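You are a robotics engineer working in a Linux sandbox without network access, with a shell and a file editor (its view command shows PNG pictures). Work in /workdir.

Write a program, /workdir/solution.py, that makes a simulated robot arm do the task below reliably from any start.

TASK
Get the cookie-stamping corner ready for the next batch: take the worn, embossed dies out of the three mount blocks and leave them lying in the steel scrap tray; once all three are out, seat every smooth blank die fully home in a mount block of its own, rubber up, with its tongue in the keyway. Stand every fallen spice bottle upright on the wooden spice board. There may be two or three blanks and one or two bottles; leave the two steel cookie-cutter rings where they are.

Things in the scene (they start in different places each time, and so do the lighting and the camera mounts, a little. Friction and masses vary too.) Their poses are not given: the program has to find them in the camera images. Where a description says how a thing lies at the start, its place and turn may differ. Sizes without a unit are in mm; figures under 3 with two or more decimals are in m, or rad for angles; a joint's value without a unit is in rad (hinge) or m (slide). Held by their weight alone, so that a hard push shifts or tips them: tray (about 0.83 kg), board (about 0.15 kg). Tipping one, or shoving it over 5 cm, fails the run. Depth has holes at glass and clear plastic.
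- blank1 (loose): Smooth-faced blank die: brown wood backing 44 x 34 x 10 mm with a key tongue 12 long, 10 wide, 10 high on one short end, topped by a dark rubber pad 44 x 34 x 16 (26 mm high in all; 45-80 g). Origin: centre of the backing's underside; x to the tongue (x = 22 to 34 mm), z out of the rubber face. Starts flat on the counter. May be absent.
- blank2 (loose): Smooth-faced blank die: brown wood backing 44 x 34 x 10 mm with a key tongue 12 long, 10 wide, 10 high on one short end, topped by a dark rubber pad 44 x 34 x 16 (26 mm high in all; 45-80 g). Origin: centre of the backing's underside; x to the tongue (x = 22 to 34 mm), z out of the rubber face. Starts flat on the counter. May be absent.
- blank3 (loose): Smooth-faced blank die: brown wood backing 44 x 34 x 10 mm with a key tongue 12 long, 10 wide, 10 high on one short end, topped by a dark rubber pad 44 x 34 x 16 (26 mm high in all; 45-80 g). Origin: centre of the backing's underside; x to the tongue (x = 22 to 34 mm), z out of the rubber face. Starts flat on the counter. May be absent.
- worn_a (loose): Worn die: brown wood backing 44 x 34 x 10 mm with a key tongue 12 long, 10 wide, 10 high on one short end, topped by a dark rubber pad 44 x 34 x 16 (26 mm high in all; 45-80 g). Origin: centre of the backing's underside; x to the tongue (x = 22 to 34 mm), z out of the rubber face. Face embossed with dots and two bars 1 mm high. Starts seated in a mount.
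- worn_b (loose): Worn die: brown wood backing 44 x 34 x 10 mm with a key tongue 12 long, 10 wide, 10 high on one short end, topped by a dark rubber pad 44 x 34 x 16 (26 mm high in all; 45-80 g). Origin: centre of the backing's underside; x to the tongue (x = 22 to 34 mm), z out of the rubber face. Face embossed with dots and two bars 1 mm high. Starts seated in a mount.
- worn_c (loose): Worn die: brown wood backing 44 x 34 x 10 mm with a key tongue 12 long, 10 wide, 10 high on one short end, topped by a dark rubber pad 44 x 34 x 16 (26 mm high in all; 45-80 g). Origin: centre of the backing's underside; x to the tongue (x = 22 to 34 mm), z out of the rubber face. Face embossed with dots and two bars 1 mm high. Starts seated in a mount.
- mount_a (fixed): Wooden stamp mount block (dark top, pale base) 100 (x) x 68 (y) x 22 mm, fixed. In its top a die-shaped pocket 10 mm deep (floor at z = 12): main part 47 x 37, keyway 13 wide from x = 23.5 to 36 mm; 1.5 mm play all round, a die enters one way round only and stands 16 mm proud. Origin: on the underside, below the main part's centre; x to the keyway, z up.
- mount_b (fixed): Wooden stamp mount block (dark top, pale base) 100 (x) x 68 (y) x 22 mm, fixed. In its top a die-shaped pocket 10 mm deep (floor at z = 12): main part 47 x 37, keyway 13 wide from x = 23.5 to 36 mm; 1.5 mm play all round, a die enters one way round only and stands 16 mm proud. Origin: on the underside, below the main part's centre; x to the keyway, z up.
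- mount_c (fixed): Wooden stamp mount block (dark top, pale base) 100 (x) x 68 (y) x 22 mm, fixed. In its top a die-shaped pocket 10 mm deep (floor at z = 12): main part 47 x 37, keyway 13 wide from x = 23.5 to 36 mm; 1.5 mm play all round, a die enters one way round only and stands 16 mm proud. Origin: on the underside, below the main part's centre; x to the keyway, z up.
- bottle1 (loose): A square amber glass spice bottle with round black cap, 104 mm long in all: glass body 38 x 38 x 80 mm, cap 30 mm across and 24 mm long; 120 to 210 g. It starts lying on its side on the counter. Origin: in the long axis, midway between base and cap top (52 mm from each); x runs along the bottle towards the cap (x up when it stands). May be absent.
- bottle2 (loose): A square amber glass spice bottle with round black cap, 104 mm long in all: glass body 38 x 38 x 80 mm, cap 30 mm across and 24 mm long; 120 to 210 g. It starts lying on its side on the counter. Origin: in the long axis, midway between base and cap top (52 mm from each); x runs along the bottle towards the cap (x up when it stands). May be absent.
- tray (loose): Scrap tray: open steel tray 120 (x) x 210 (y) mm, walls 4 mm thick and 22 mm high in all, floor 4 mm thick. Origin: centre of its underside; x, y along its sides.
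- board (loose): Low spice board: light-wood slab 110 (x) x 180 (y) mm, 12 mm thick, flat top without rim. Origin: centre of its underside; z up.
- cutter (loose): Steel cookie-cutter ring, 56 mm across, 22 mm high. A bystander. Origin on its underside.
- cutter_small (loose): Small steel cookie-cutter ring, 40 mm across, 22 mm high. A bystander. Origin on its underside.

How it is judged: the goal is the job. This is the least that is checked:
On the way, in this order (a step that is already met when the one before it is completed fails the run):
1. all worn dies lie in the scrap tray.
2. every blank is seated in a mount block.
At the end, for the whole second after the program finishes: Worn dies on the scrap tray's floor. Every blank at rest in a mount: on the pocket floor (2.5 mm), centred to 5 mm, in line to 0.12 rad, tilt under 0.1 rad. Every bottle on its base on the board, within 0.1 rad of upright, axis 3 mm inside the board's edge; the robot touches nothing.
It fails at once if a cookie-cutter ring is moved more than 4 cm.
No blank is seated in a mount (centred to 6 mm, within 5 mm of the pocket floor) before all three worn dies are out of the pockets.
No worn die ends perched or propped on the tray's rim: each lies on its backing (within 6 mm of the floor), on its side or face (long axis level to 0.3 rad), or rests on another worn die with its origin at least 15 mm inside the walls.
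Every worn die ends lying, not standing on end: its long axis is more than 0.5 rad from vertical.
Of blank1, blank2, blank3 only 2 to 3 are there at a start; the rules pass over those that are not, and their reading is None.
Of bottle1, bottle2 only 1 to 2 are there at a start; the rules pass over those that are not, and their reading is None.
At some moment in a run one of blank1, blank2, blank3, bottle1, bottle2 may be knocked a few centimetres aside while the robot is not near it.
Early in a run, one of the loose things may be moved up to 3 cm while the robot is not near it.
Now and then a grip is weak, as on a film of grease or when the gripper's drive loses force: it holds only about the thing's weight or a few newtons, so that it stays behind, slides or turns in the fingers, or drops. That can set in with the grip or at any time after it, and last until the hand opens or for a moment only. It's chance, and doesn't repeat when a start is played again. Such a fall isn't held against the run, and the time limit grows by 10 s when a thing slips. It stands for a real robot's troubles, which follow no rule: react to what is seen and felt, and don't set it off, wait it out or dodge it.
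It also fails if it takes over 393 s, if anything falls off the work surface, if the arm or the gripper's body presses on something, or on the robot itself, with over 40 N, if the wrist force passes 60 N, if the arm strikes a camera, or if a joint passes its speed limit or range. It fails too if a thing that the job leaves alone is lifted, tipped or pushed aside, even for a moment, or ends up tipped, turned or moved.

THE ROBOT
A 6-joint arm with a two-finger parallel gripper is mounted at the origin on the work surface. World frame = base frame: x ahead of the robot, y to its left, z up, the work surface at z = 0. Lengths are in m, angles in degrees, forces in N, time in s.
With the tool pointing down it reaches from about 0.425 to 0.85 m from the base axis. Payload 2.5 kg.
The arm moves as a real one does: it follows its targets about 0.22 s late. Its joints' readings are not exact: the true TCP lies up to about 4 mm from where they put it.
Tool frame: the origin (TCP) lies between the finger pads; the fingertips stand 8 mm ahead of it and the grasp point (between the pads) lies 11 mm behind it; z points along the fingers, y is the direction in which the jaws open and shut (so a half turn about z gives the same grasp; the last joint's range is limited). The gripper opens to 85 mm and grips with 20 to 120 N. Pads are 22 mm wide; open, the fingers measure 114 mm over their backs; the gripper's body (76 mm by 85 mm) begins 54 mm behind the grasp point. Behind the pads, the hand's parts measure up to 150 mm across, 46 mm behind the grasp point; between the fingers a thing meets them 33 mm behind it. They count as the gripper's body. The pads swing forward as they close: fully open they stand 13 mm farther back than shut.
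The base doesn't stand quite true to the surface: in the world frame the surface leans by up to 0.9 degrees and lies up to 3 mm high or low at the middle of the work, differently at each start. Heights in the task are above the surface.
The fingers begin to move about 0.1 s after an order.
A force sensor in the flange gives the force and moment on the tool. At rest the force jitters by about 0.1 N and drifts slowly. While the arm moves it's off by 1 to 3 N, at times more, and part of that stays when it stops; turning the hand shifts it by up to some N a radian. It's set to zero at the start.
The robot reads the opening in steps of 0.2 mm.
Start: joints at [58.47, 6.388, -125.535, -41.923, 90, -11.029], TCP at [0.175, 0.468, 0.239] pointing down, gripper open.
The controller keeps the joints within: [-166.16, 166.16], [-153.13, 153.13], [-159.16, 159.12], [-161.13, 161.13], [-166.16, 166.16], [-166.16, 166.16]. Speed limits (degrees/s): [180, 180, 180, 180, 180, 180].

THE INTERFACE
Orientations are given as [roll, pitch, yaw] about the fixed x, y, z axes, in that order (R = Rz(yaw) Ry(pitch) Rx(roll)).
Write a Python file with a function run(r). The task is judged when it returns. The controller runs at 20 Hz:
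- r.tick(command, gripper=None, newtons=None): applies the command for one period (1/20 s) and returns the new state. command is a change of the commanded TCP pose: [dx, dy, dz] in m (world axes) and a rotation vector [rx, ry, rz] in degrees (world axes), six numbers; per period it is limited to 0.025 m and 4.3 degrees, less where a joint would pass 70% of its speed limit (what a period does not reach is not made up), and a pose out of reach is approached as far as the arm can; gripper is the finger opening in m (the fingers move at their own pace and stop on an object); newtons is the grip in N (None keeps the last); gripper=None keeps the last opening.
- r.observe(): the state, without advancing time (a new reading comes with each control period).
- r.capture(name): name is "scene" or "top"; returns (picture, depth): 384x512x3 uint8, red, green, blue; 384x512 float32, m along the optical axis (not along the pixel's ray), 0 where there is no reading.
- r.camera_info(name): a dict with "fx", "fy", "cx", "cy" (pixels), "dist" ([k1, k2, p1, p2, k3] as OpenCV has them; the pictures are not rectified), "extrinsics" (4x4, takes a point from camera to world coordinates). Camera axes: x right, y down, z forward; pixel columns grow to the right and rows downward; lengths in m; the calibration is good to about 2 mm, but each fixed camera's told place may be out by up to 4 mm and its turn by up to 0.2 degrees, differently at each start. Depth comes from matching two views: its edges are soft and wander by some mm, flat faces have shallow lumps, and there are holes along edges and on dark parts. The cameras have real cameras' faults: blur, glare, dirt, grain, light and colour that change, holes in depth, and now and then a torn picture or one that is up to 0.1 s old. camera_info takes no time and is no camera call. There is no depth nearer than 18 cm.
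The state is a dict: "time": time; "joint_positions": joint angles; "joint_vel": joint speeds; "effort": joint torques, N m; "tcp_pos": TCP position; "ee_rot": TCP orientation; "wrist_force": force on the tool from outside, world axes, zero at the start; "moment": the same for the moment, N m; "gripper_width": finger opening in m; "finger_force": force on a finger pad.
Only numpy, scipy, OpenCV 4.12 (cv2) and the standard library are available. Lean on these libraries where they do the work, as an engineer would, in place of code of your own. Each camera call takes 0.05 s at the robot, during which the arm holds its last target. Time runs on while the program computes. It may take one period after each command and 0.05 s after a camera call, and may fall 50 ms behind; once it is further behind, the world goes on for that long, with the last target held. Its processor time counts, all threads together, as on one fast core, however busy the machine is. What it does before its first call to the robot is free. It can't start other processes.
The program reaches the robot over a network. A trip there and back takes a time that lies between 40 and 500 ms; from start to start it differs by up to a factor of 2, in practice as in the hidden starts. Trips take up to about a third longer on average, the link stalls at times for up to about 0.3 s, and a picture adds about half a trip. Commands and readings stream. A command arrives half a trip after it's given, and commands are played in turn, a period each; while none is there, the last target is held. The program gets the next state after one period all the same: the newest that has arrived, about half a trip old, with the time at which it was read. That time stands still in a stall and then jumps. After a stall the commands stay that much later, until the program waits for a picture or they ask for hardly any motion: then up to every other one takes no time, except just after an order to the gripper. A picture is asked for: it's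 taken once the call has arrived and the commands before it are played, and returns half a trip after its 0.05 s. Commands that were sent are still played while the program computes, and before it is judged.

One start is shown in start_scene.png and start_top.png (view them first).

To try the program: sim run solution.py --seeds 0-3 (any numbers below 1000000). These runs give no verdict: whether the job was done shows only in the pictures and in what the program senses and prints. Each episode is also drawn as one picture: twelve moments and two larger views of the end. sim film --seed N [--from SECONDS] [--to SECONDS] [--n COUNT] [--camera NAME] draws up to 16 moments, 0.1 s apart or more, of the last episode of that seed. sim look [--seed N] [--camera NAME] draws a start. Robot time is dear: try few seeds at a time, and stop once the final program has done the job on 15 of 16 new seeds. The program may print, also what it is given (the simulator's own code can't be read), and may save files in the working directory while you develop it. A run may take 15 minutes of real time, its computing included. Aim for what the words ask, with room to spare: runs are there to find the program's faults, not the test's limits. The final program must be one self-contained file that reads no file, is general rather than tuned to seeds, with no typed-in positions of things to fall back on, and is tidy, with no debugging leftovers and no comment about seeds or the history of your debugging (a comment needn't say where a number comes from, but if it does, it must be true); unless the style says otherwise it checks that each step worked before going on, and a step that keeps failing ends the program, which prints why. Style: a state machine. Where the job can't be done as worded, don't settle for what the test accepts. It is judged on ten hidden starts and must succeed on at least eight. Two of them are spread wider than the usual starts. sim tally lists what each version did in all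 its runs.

View /workdir/start_scene.png

View /workdir/start_top.png

```bash
cd /workdir; ls -la; sim --help; sim run --help; sim film --help; sim look --help; nproc; python3 -V; python3 -c "import matplotlib; print(matplotlib.__version__)"
```

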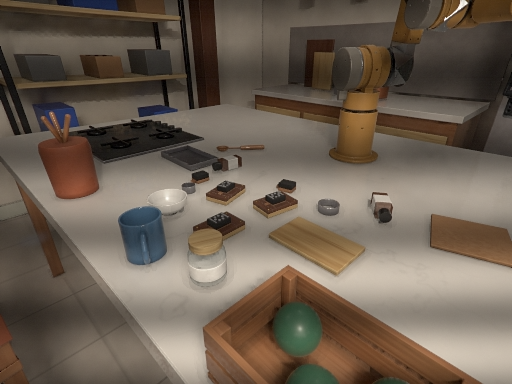

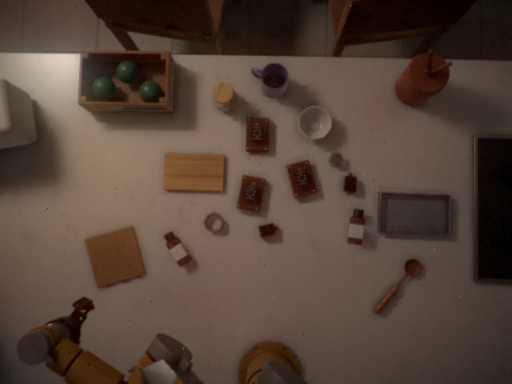

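```text
total 496
drwxr-xr-x  3 agent agent   4096 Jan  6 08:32 .
drwxr-xr-x 23 root  root    4096 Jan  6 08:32 ..
drwxr-xr-x  2 agent agent   4096 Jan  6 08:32 pics
-rw-r--r--  1 agent agent 249046 Jan  1  1970 start_scene.png
-rw-r--r--  1 agent agent 245430 Jan  1  1970 start_top.png
usage: sim [-h] {run,look,film,tally} ...

positional arguments:
  {run,look,film,tally}

options:
  -h, --help            show this help message and exit
usage: sim run [-h] [--seeds SEEDS] [--film] program

positional arguments:
  program

options:
  -h, --help     show this help message and exit
  --seeds SEEDS
  --film
usage: sim film [-h] [--seed SEED] [--from START] [--to STOP] [--n N]
                [--camera CAMERA]

options:
  -h, --help       show this help message and exit
  --seed SEED
  --from START
  --to STOP
  --n N
  --camera CAMERA
usage: sim look [-h] [--seed SEED] [--camera CAMERA]

options:
  -h, --help       show this help message and exit
  --seed SEED
  --camera CAMERA
4
Python 3.13.15
Traceback (most recent call last):
  File "<string>", line 1, in <module>
    import matplotlib; print(matplotlib.__version__)
    ^^^^^^^^^^^^^^^^^
ModuleNotFoundError: No module named 'matplotlib'
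```

```bash
cd /workdir; mkdir -p data; cat > grab.py <<'E'
import numpy as np, pickle, time, os
def run(r):
    d={'info':{n:r.camera_info(n) for n in('top','scene')},'s':r.observe(),'top':[],'scene':[]}
    for i in range(5):
        for n in('top','scene'):
            d[n].append(r.capture(n))
        s=r.tick([0]*6)
        print(s['time'])
    print(d['info'],d['s'])
    k=0
    while os.path.exists(f'/workdir/data/g{k}.pkl'):k+=1
    pickle.dump(d,open(f'/workdir/data/g{k}.pkl','wb'))
E
time sim run grab.py --seeds 0-1; ls -la data pics; python3 -c "import cv2,scipy,numpy;print(cv2.__version__,scipy.__version__,numpy.__version__)"
```

```text
seed 0: ran (7.41 s)
  peaks (forces smoothed over 0.04 s; joint_speed as a share of its limit): {'wrist_N': 0.34, 'joint_speed': 0.0}
  printed:
    1.0167
    2.2083
    3.3917
    4.575
    5.7583
    {'top': {'fx': 487.04, 'fy': 487.04, 'cx': 261.47333333333336, 'cy': 204.72666666666666, 'dist': array([-0.0193,  0.    ,  0.    ,  0.    ,  0.    ]), 'extrinsics': array([[-0.00593341, -0.99735477,  0.07244479,  0.41311812],
           [-0.99995953,  0.0064076 ,  0.00631484, -0.00168128],
           [-0.00676233, -0.07240439, -0.99735243,  1.45748039],
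           [ 0.        ,  0.        ,  0.        ,  1.        ]])}, 'scene': {'fx': 302.16, 'fy': 302.16, 'cx': 261.26, 'cy': 190.7, 'dist': array([0.0532, 0.    , 0.    , 0.    , 0.    ]), 'extrinsics': array([[-0.69434365,  0.3018223 , -0.65329182,  1.0662628 ],
           [ 0.71951455,  0.30834954, -0.62226953,  0.55773308],
           [ 0.01362741, -0.90212187, -0.43126608,  0.40954719],
           [ 0.        ,  0.        ,  0.        ,  1.        ]])}} {'time': 0.0, 'joint_positions': array([  58.46944713,    6.67938279, -125.9474798 ,  -41.66569792,
             90.00162328,  -11.03091152]), 'joint_vel': array([ 0.02626852, -0.25626341,  0.33400146, -0.31322311, -0.04321046,
            0.01438665]), 'effort': array([-1.05769888e-01, -2.61523336e+01,  1.97948121e+01, -5.75253672e+00,
           -1.08730174e-02,  6.54969279e-03]), 'tcp_pos': array([0.17274493, 0.46449186, 0.23258478]), 'ee_rot': array([-179.81448224,    0.94309408,   69.50187189]), 'wrist_force': array([0., 0., 0.]), 'moment': array([-5.95190187e-05, -8.37451608e-04,  5.06583187e-04]), 'finger_force': 0.0, 'gripper_width': 0.08534}
seed 1: ran (7.04 s)
  peaks (forces smoothed over 0.04 s; joint_speed as a share of its limit): {'wrist_N': 0.04, 'joint_speed': 0.0}
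  printed:
    0.95
    2.075
    3.1917
    4.3083
    5.4167
    {'top': {'fx': 487.04, 'fy': 487.04, 'cx': 261.47333333333336, 'cy': 204.72666666666666, 'dist': array([-0.0193,  0.    ,  0.    ,  0.    ,  0.    ]), 'extrinsics': array([[-2.02281593e-02, -9.97486139e-01,  6.79133615e-02,
             4.16074254e-01],
           [-9.99795098e-01,  2.02333501e-02, -6.11487810e-04,
             2.15207322e-02],
           [-7.64164206e-04, -6.79118152e-02, -9.97691035e-01,
             1.47868178e+00],
           [ 0.00000000e+00,  0.00000000e+00,  0.00000000e+00,
             1.00000000e+00]])}, 'scene': {'fx': 302.16, 'fy': 302.16, 'cx': 261.26, 'cy': 190.7, 'dist': array([0.0532, 0.    , 0.    , 0.    , 0.    ]), 'extrinsics': array([[-0.67016072,  0.28308923, -0.68610867,  1.07257191],
           [ 0.74206709,  0.2740728 , -0.61173568,  0.53943267],
           [ 0.01486795, -0.91909988, -0.39374402,  0.35850654],
           [ 0.        ,  0.        ,  0.        ,  1.        ]])}} {'time': 0.0, 'joint_positions': array([  58.47610157,    6.67439363, -125.5395109 ,  -41.66493778,
             90.00316199,  -11.02909674]), 'joint_vel': array([-0.01597757,  0.02216771,  0.00335814, -0.01286611,  0.06351145,
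            0.03226408]), 'effort': array([-3.37760966e-01, -2.59352269e+01,  2.24515160e+01, -5.83734701e+00,
           -2.35678420e-03,  1.52456816e-02]), 'tcp_pos': array([0.17429338, 0.46713589, 0.23580445]), 'ee_rot': array([-179.89187189,    0.53822221,   69.50569103]), 'wrist_force': array([0., 0., 0.]), 'moment': array([0.00970654, 0.00647065, 0.00365753]), 'finger_force': 0.0, 'gripper_width': 0.08534}
seed 0 drawn, picture: /workdir/pics/film_2_0.png
seed 1 drawn, picture: /workdir/pics/film_2_1.png
2 run
data:
total 26896
drwxr-xr-x 2 agent agent     4096 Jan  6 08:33 .
drwxr-xr-x 4 agent agent     4096 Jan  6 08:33 ..
-rw-r--r-- 1 agent agent 13764945 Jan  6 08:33 g0.pkl
-rw-r--r-- 1 agent agent 13764945 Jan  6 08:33 g1.pkl

pics:
total 2276
drwxr-xr-x 2 agent agent    4096 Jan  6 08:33 .
drwxr-xr-x 4 agent agent    4096 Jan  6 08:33 ..
-rw-r--r-- 1 agent agent 1183869 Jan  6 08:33 film_2_0.png
-rw-r--r-- 1 agent agent 1133566 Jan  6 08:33 film_2_1.png
4.12.0 1.16.1 2.3.5

real	0m12.855s
user	0m0.032s
sys	0m0.004s
```

```bash
cd /workdir; cat > viz.py <<'E'
import numpy as np,cv2,pickle,sys
def rays(ci):
    K=np.array([[ci['fx'],0,ci['cx']],[0,ci['fy'],ci['cy']],[0,0,1]])
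    u,v=np.meshgrid(np.arange(512.),np.arange(384.))
    p=cv2.undistortPoints(np.stack([u,v],-1).reshape(-1,1,2),K,np.array(ci['dist'])).reshape(384,512,2)
    return np.dstack([p,np.ones((384,512))])
def cloud(ci,d):
    E=np.array(ci['extrinsics']);return (rays(ci)*d[...,None])@E[:3,:3].T+E[:3,3]
if __name__=='__main__':
  d=pickle.load(open(sys.argv[1],'rb'))
  for n,box in(('top',(130,80,480,300)),('scene',(110,130,460,310))):
    ci=d['info'][n]
    D=np.array([x[1] for x in d[n]]);I=np.array([x[0] for x in d[n]])
    Dm=np.nan_to_num(np.nanmedian(np.where(D>0,D,np.nan),0))
    out=[]
    x0,y0,x1,y1=box
    im=np.median(I,0); im=np.clip(im*200/np.percentile(im,90),0,255).astype(np.uint8)
    out.append(cv2.resize(im[y0:y1,x0:x1,::-1],None,fx=4,fy=4,interpolation=cv2.INTER_CUBIC))
    P=cloud(ci,Dm);h=cv2.applyColorMap(np.clip((P[...,2]+.01)/.06*255,0,255).astype(np.uint8),cv2.COLORMAP_TURBO);h[Dm==0]=0
    out.append(cv2.resize(h[y0:y1,x0:x1],None,fx=4,fy=4,interpolation=cv2.INTER_NEAREST))
    cv2.imwrite(f'pics/v_{n}.png',np.vstack(out))
    print(n,np.nanmedian(np.nanstd(np.where(D>0,D,np.nan),0)[y0:y1,x0:x1]))
E
python3 viz.py data/g0.pkl 2>&1 | grep -v -i warn
```

View /workdir/pics/v_top.png

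View /workdir/pics/v_scene.png

View /workdir/pics/film_2_1.png

```text
  Dm=np.nan_to_num(np.nanmedian(np.where(D>0,D,np.nan),0))
  var = nanvar(a, axis=axis, dtype=dtype, out=out, ddof=ddof,
top 0.003144607
scene 0.0014595075
```

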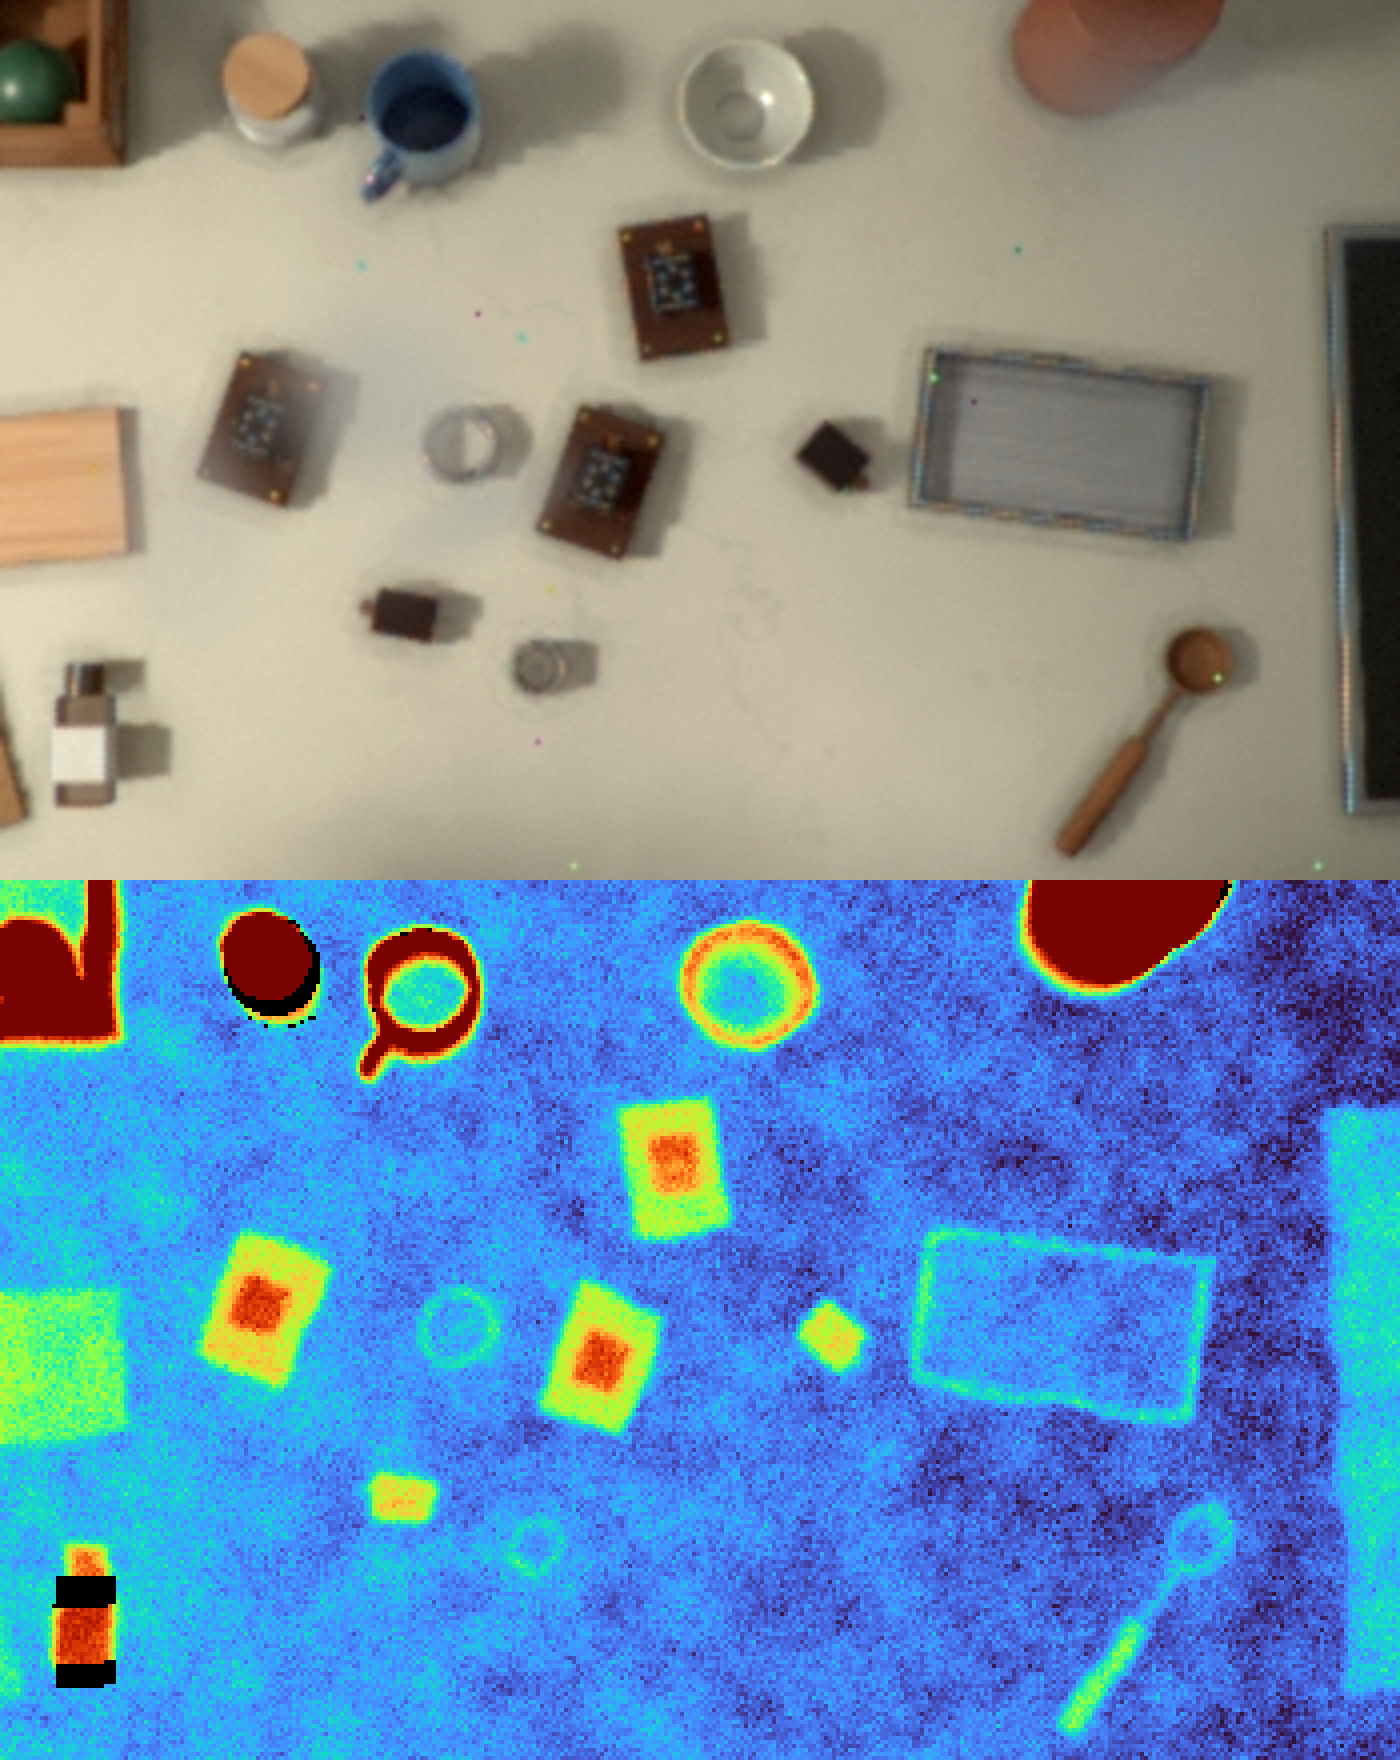

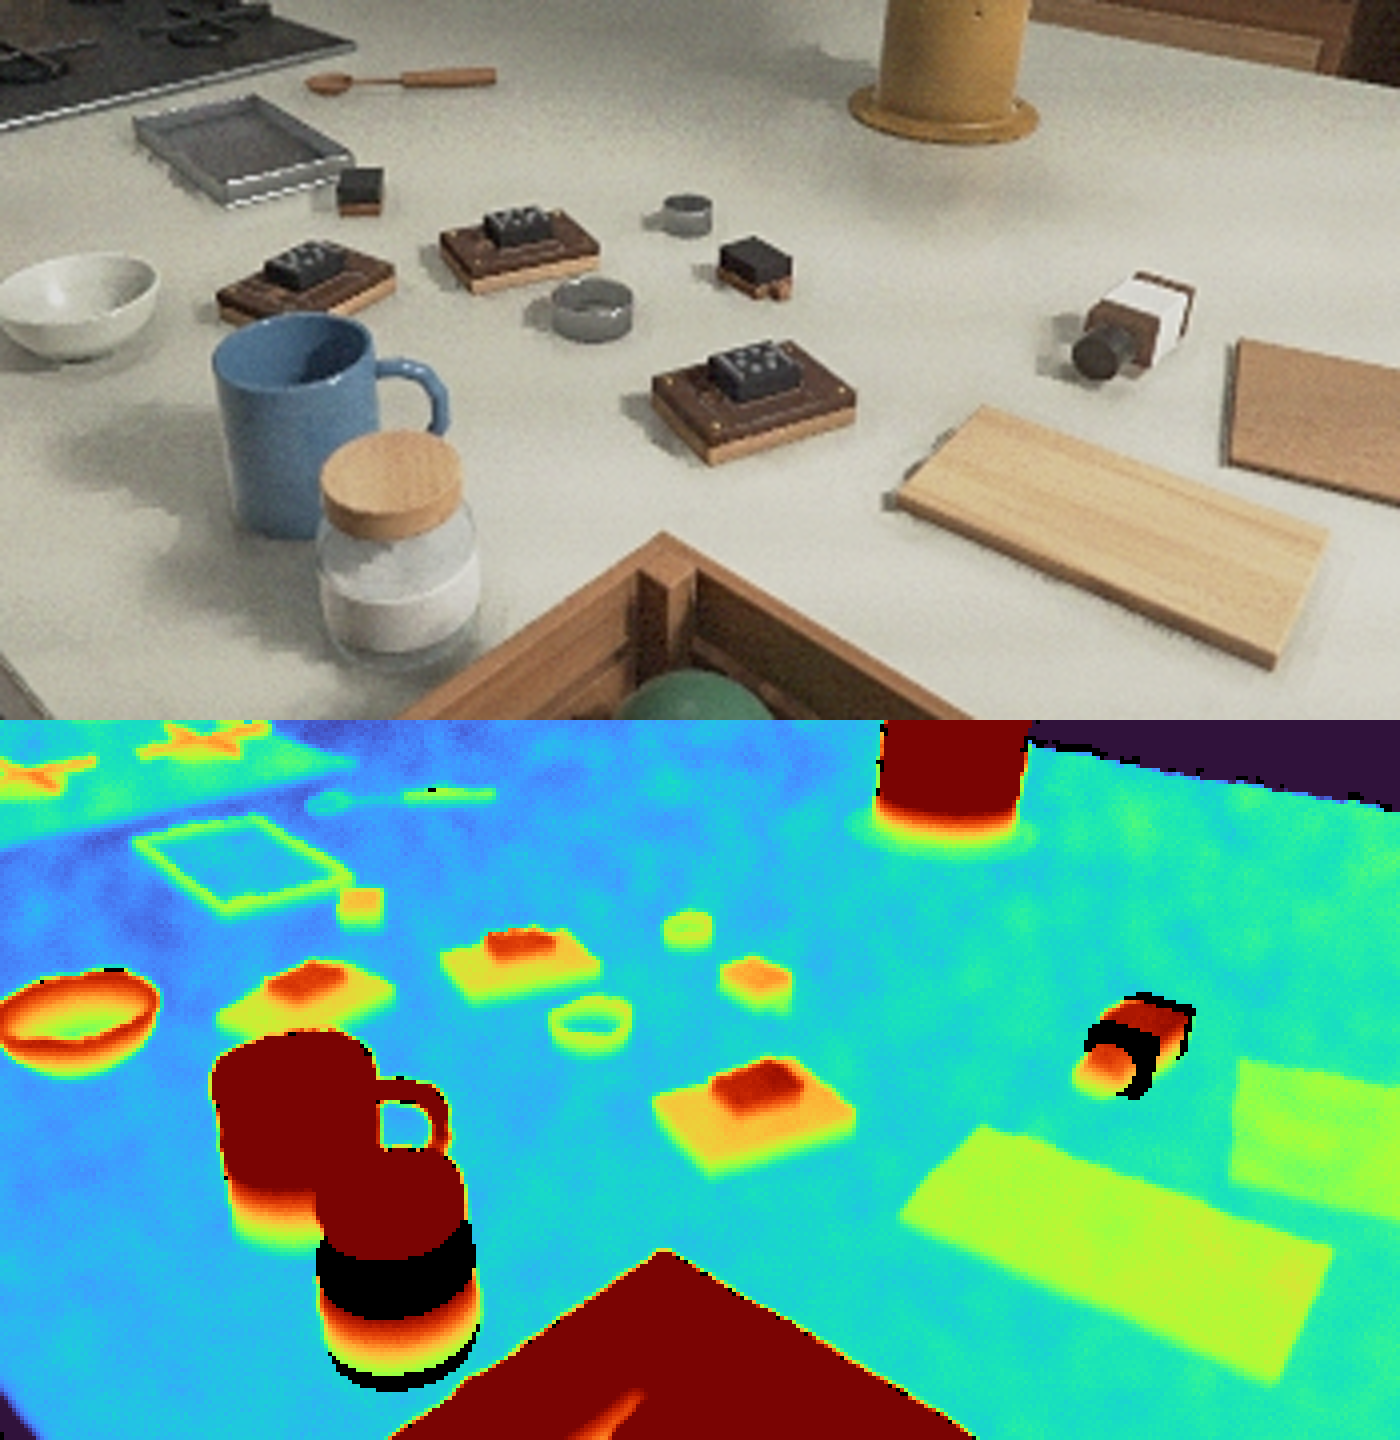

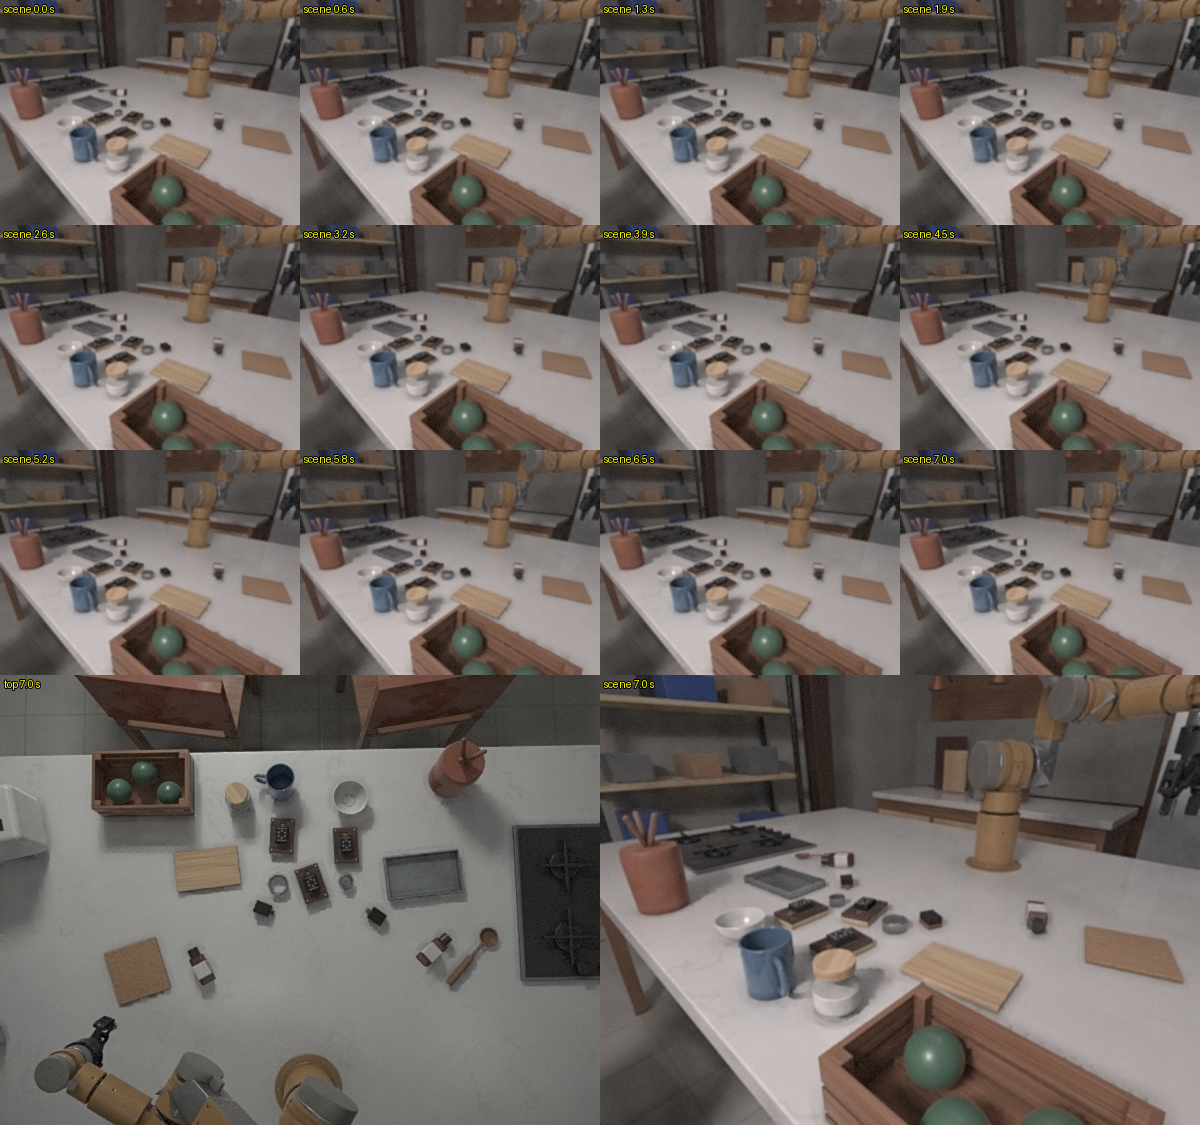

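```bash
cd /workdir; for s in 2 3 4 5 6 7 8 9 10 11 12 13; do sim look --seed $s --camera top; done; ls pics; python3 -c "
import cv2,glob
print([cv2.imread(f).shape for f in glob.glob('pics/look*')][:2])"
```

```text
picture: /workdir/pics/look_1.png
picture: /workdir/pics/look_2.png
picture: /workdir/pics/look_3.png
picture: /workdir/pics/look_4.png
picture: /workdir/pics/look_5.png
picture: /workdir/pics/look_6.png
picture: /workdir/pics/look_7.png
picture: /workdir/pics/look_8.png
picture: /workdir/pics/look_9.png
picture: /workdir/pics/look_10.png
picture: /workdir/pics/look_11.png
picture: /workdir/pics/look_12.png
film_2_0.png
film_2_1.png
look_1.png
look_10.png
look_11.png
look_12.png
look_2.png
look_3.png
look_4.png
look_5.png
look_6.png
look_7.png
look_8.png
look_9.png
v_scene.png
v_top.png
[(384, 512, 3), (384, 512, 3)]
```

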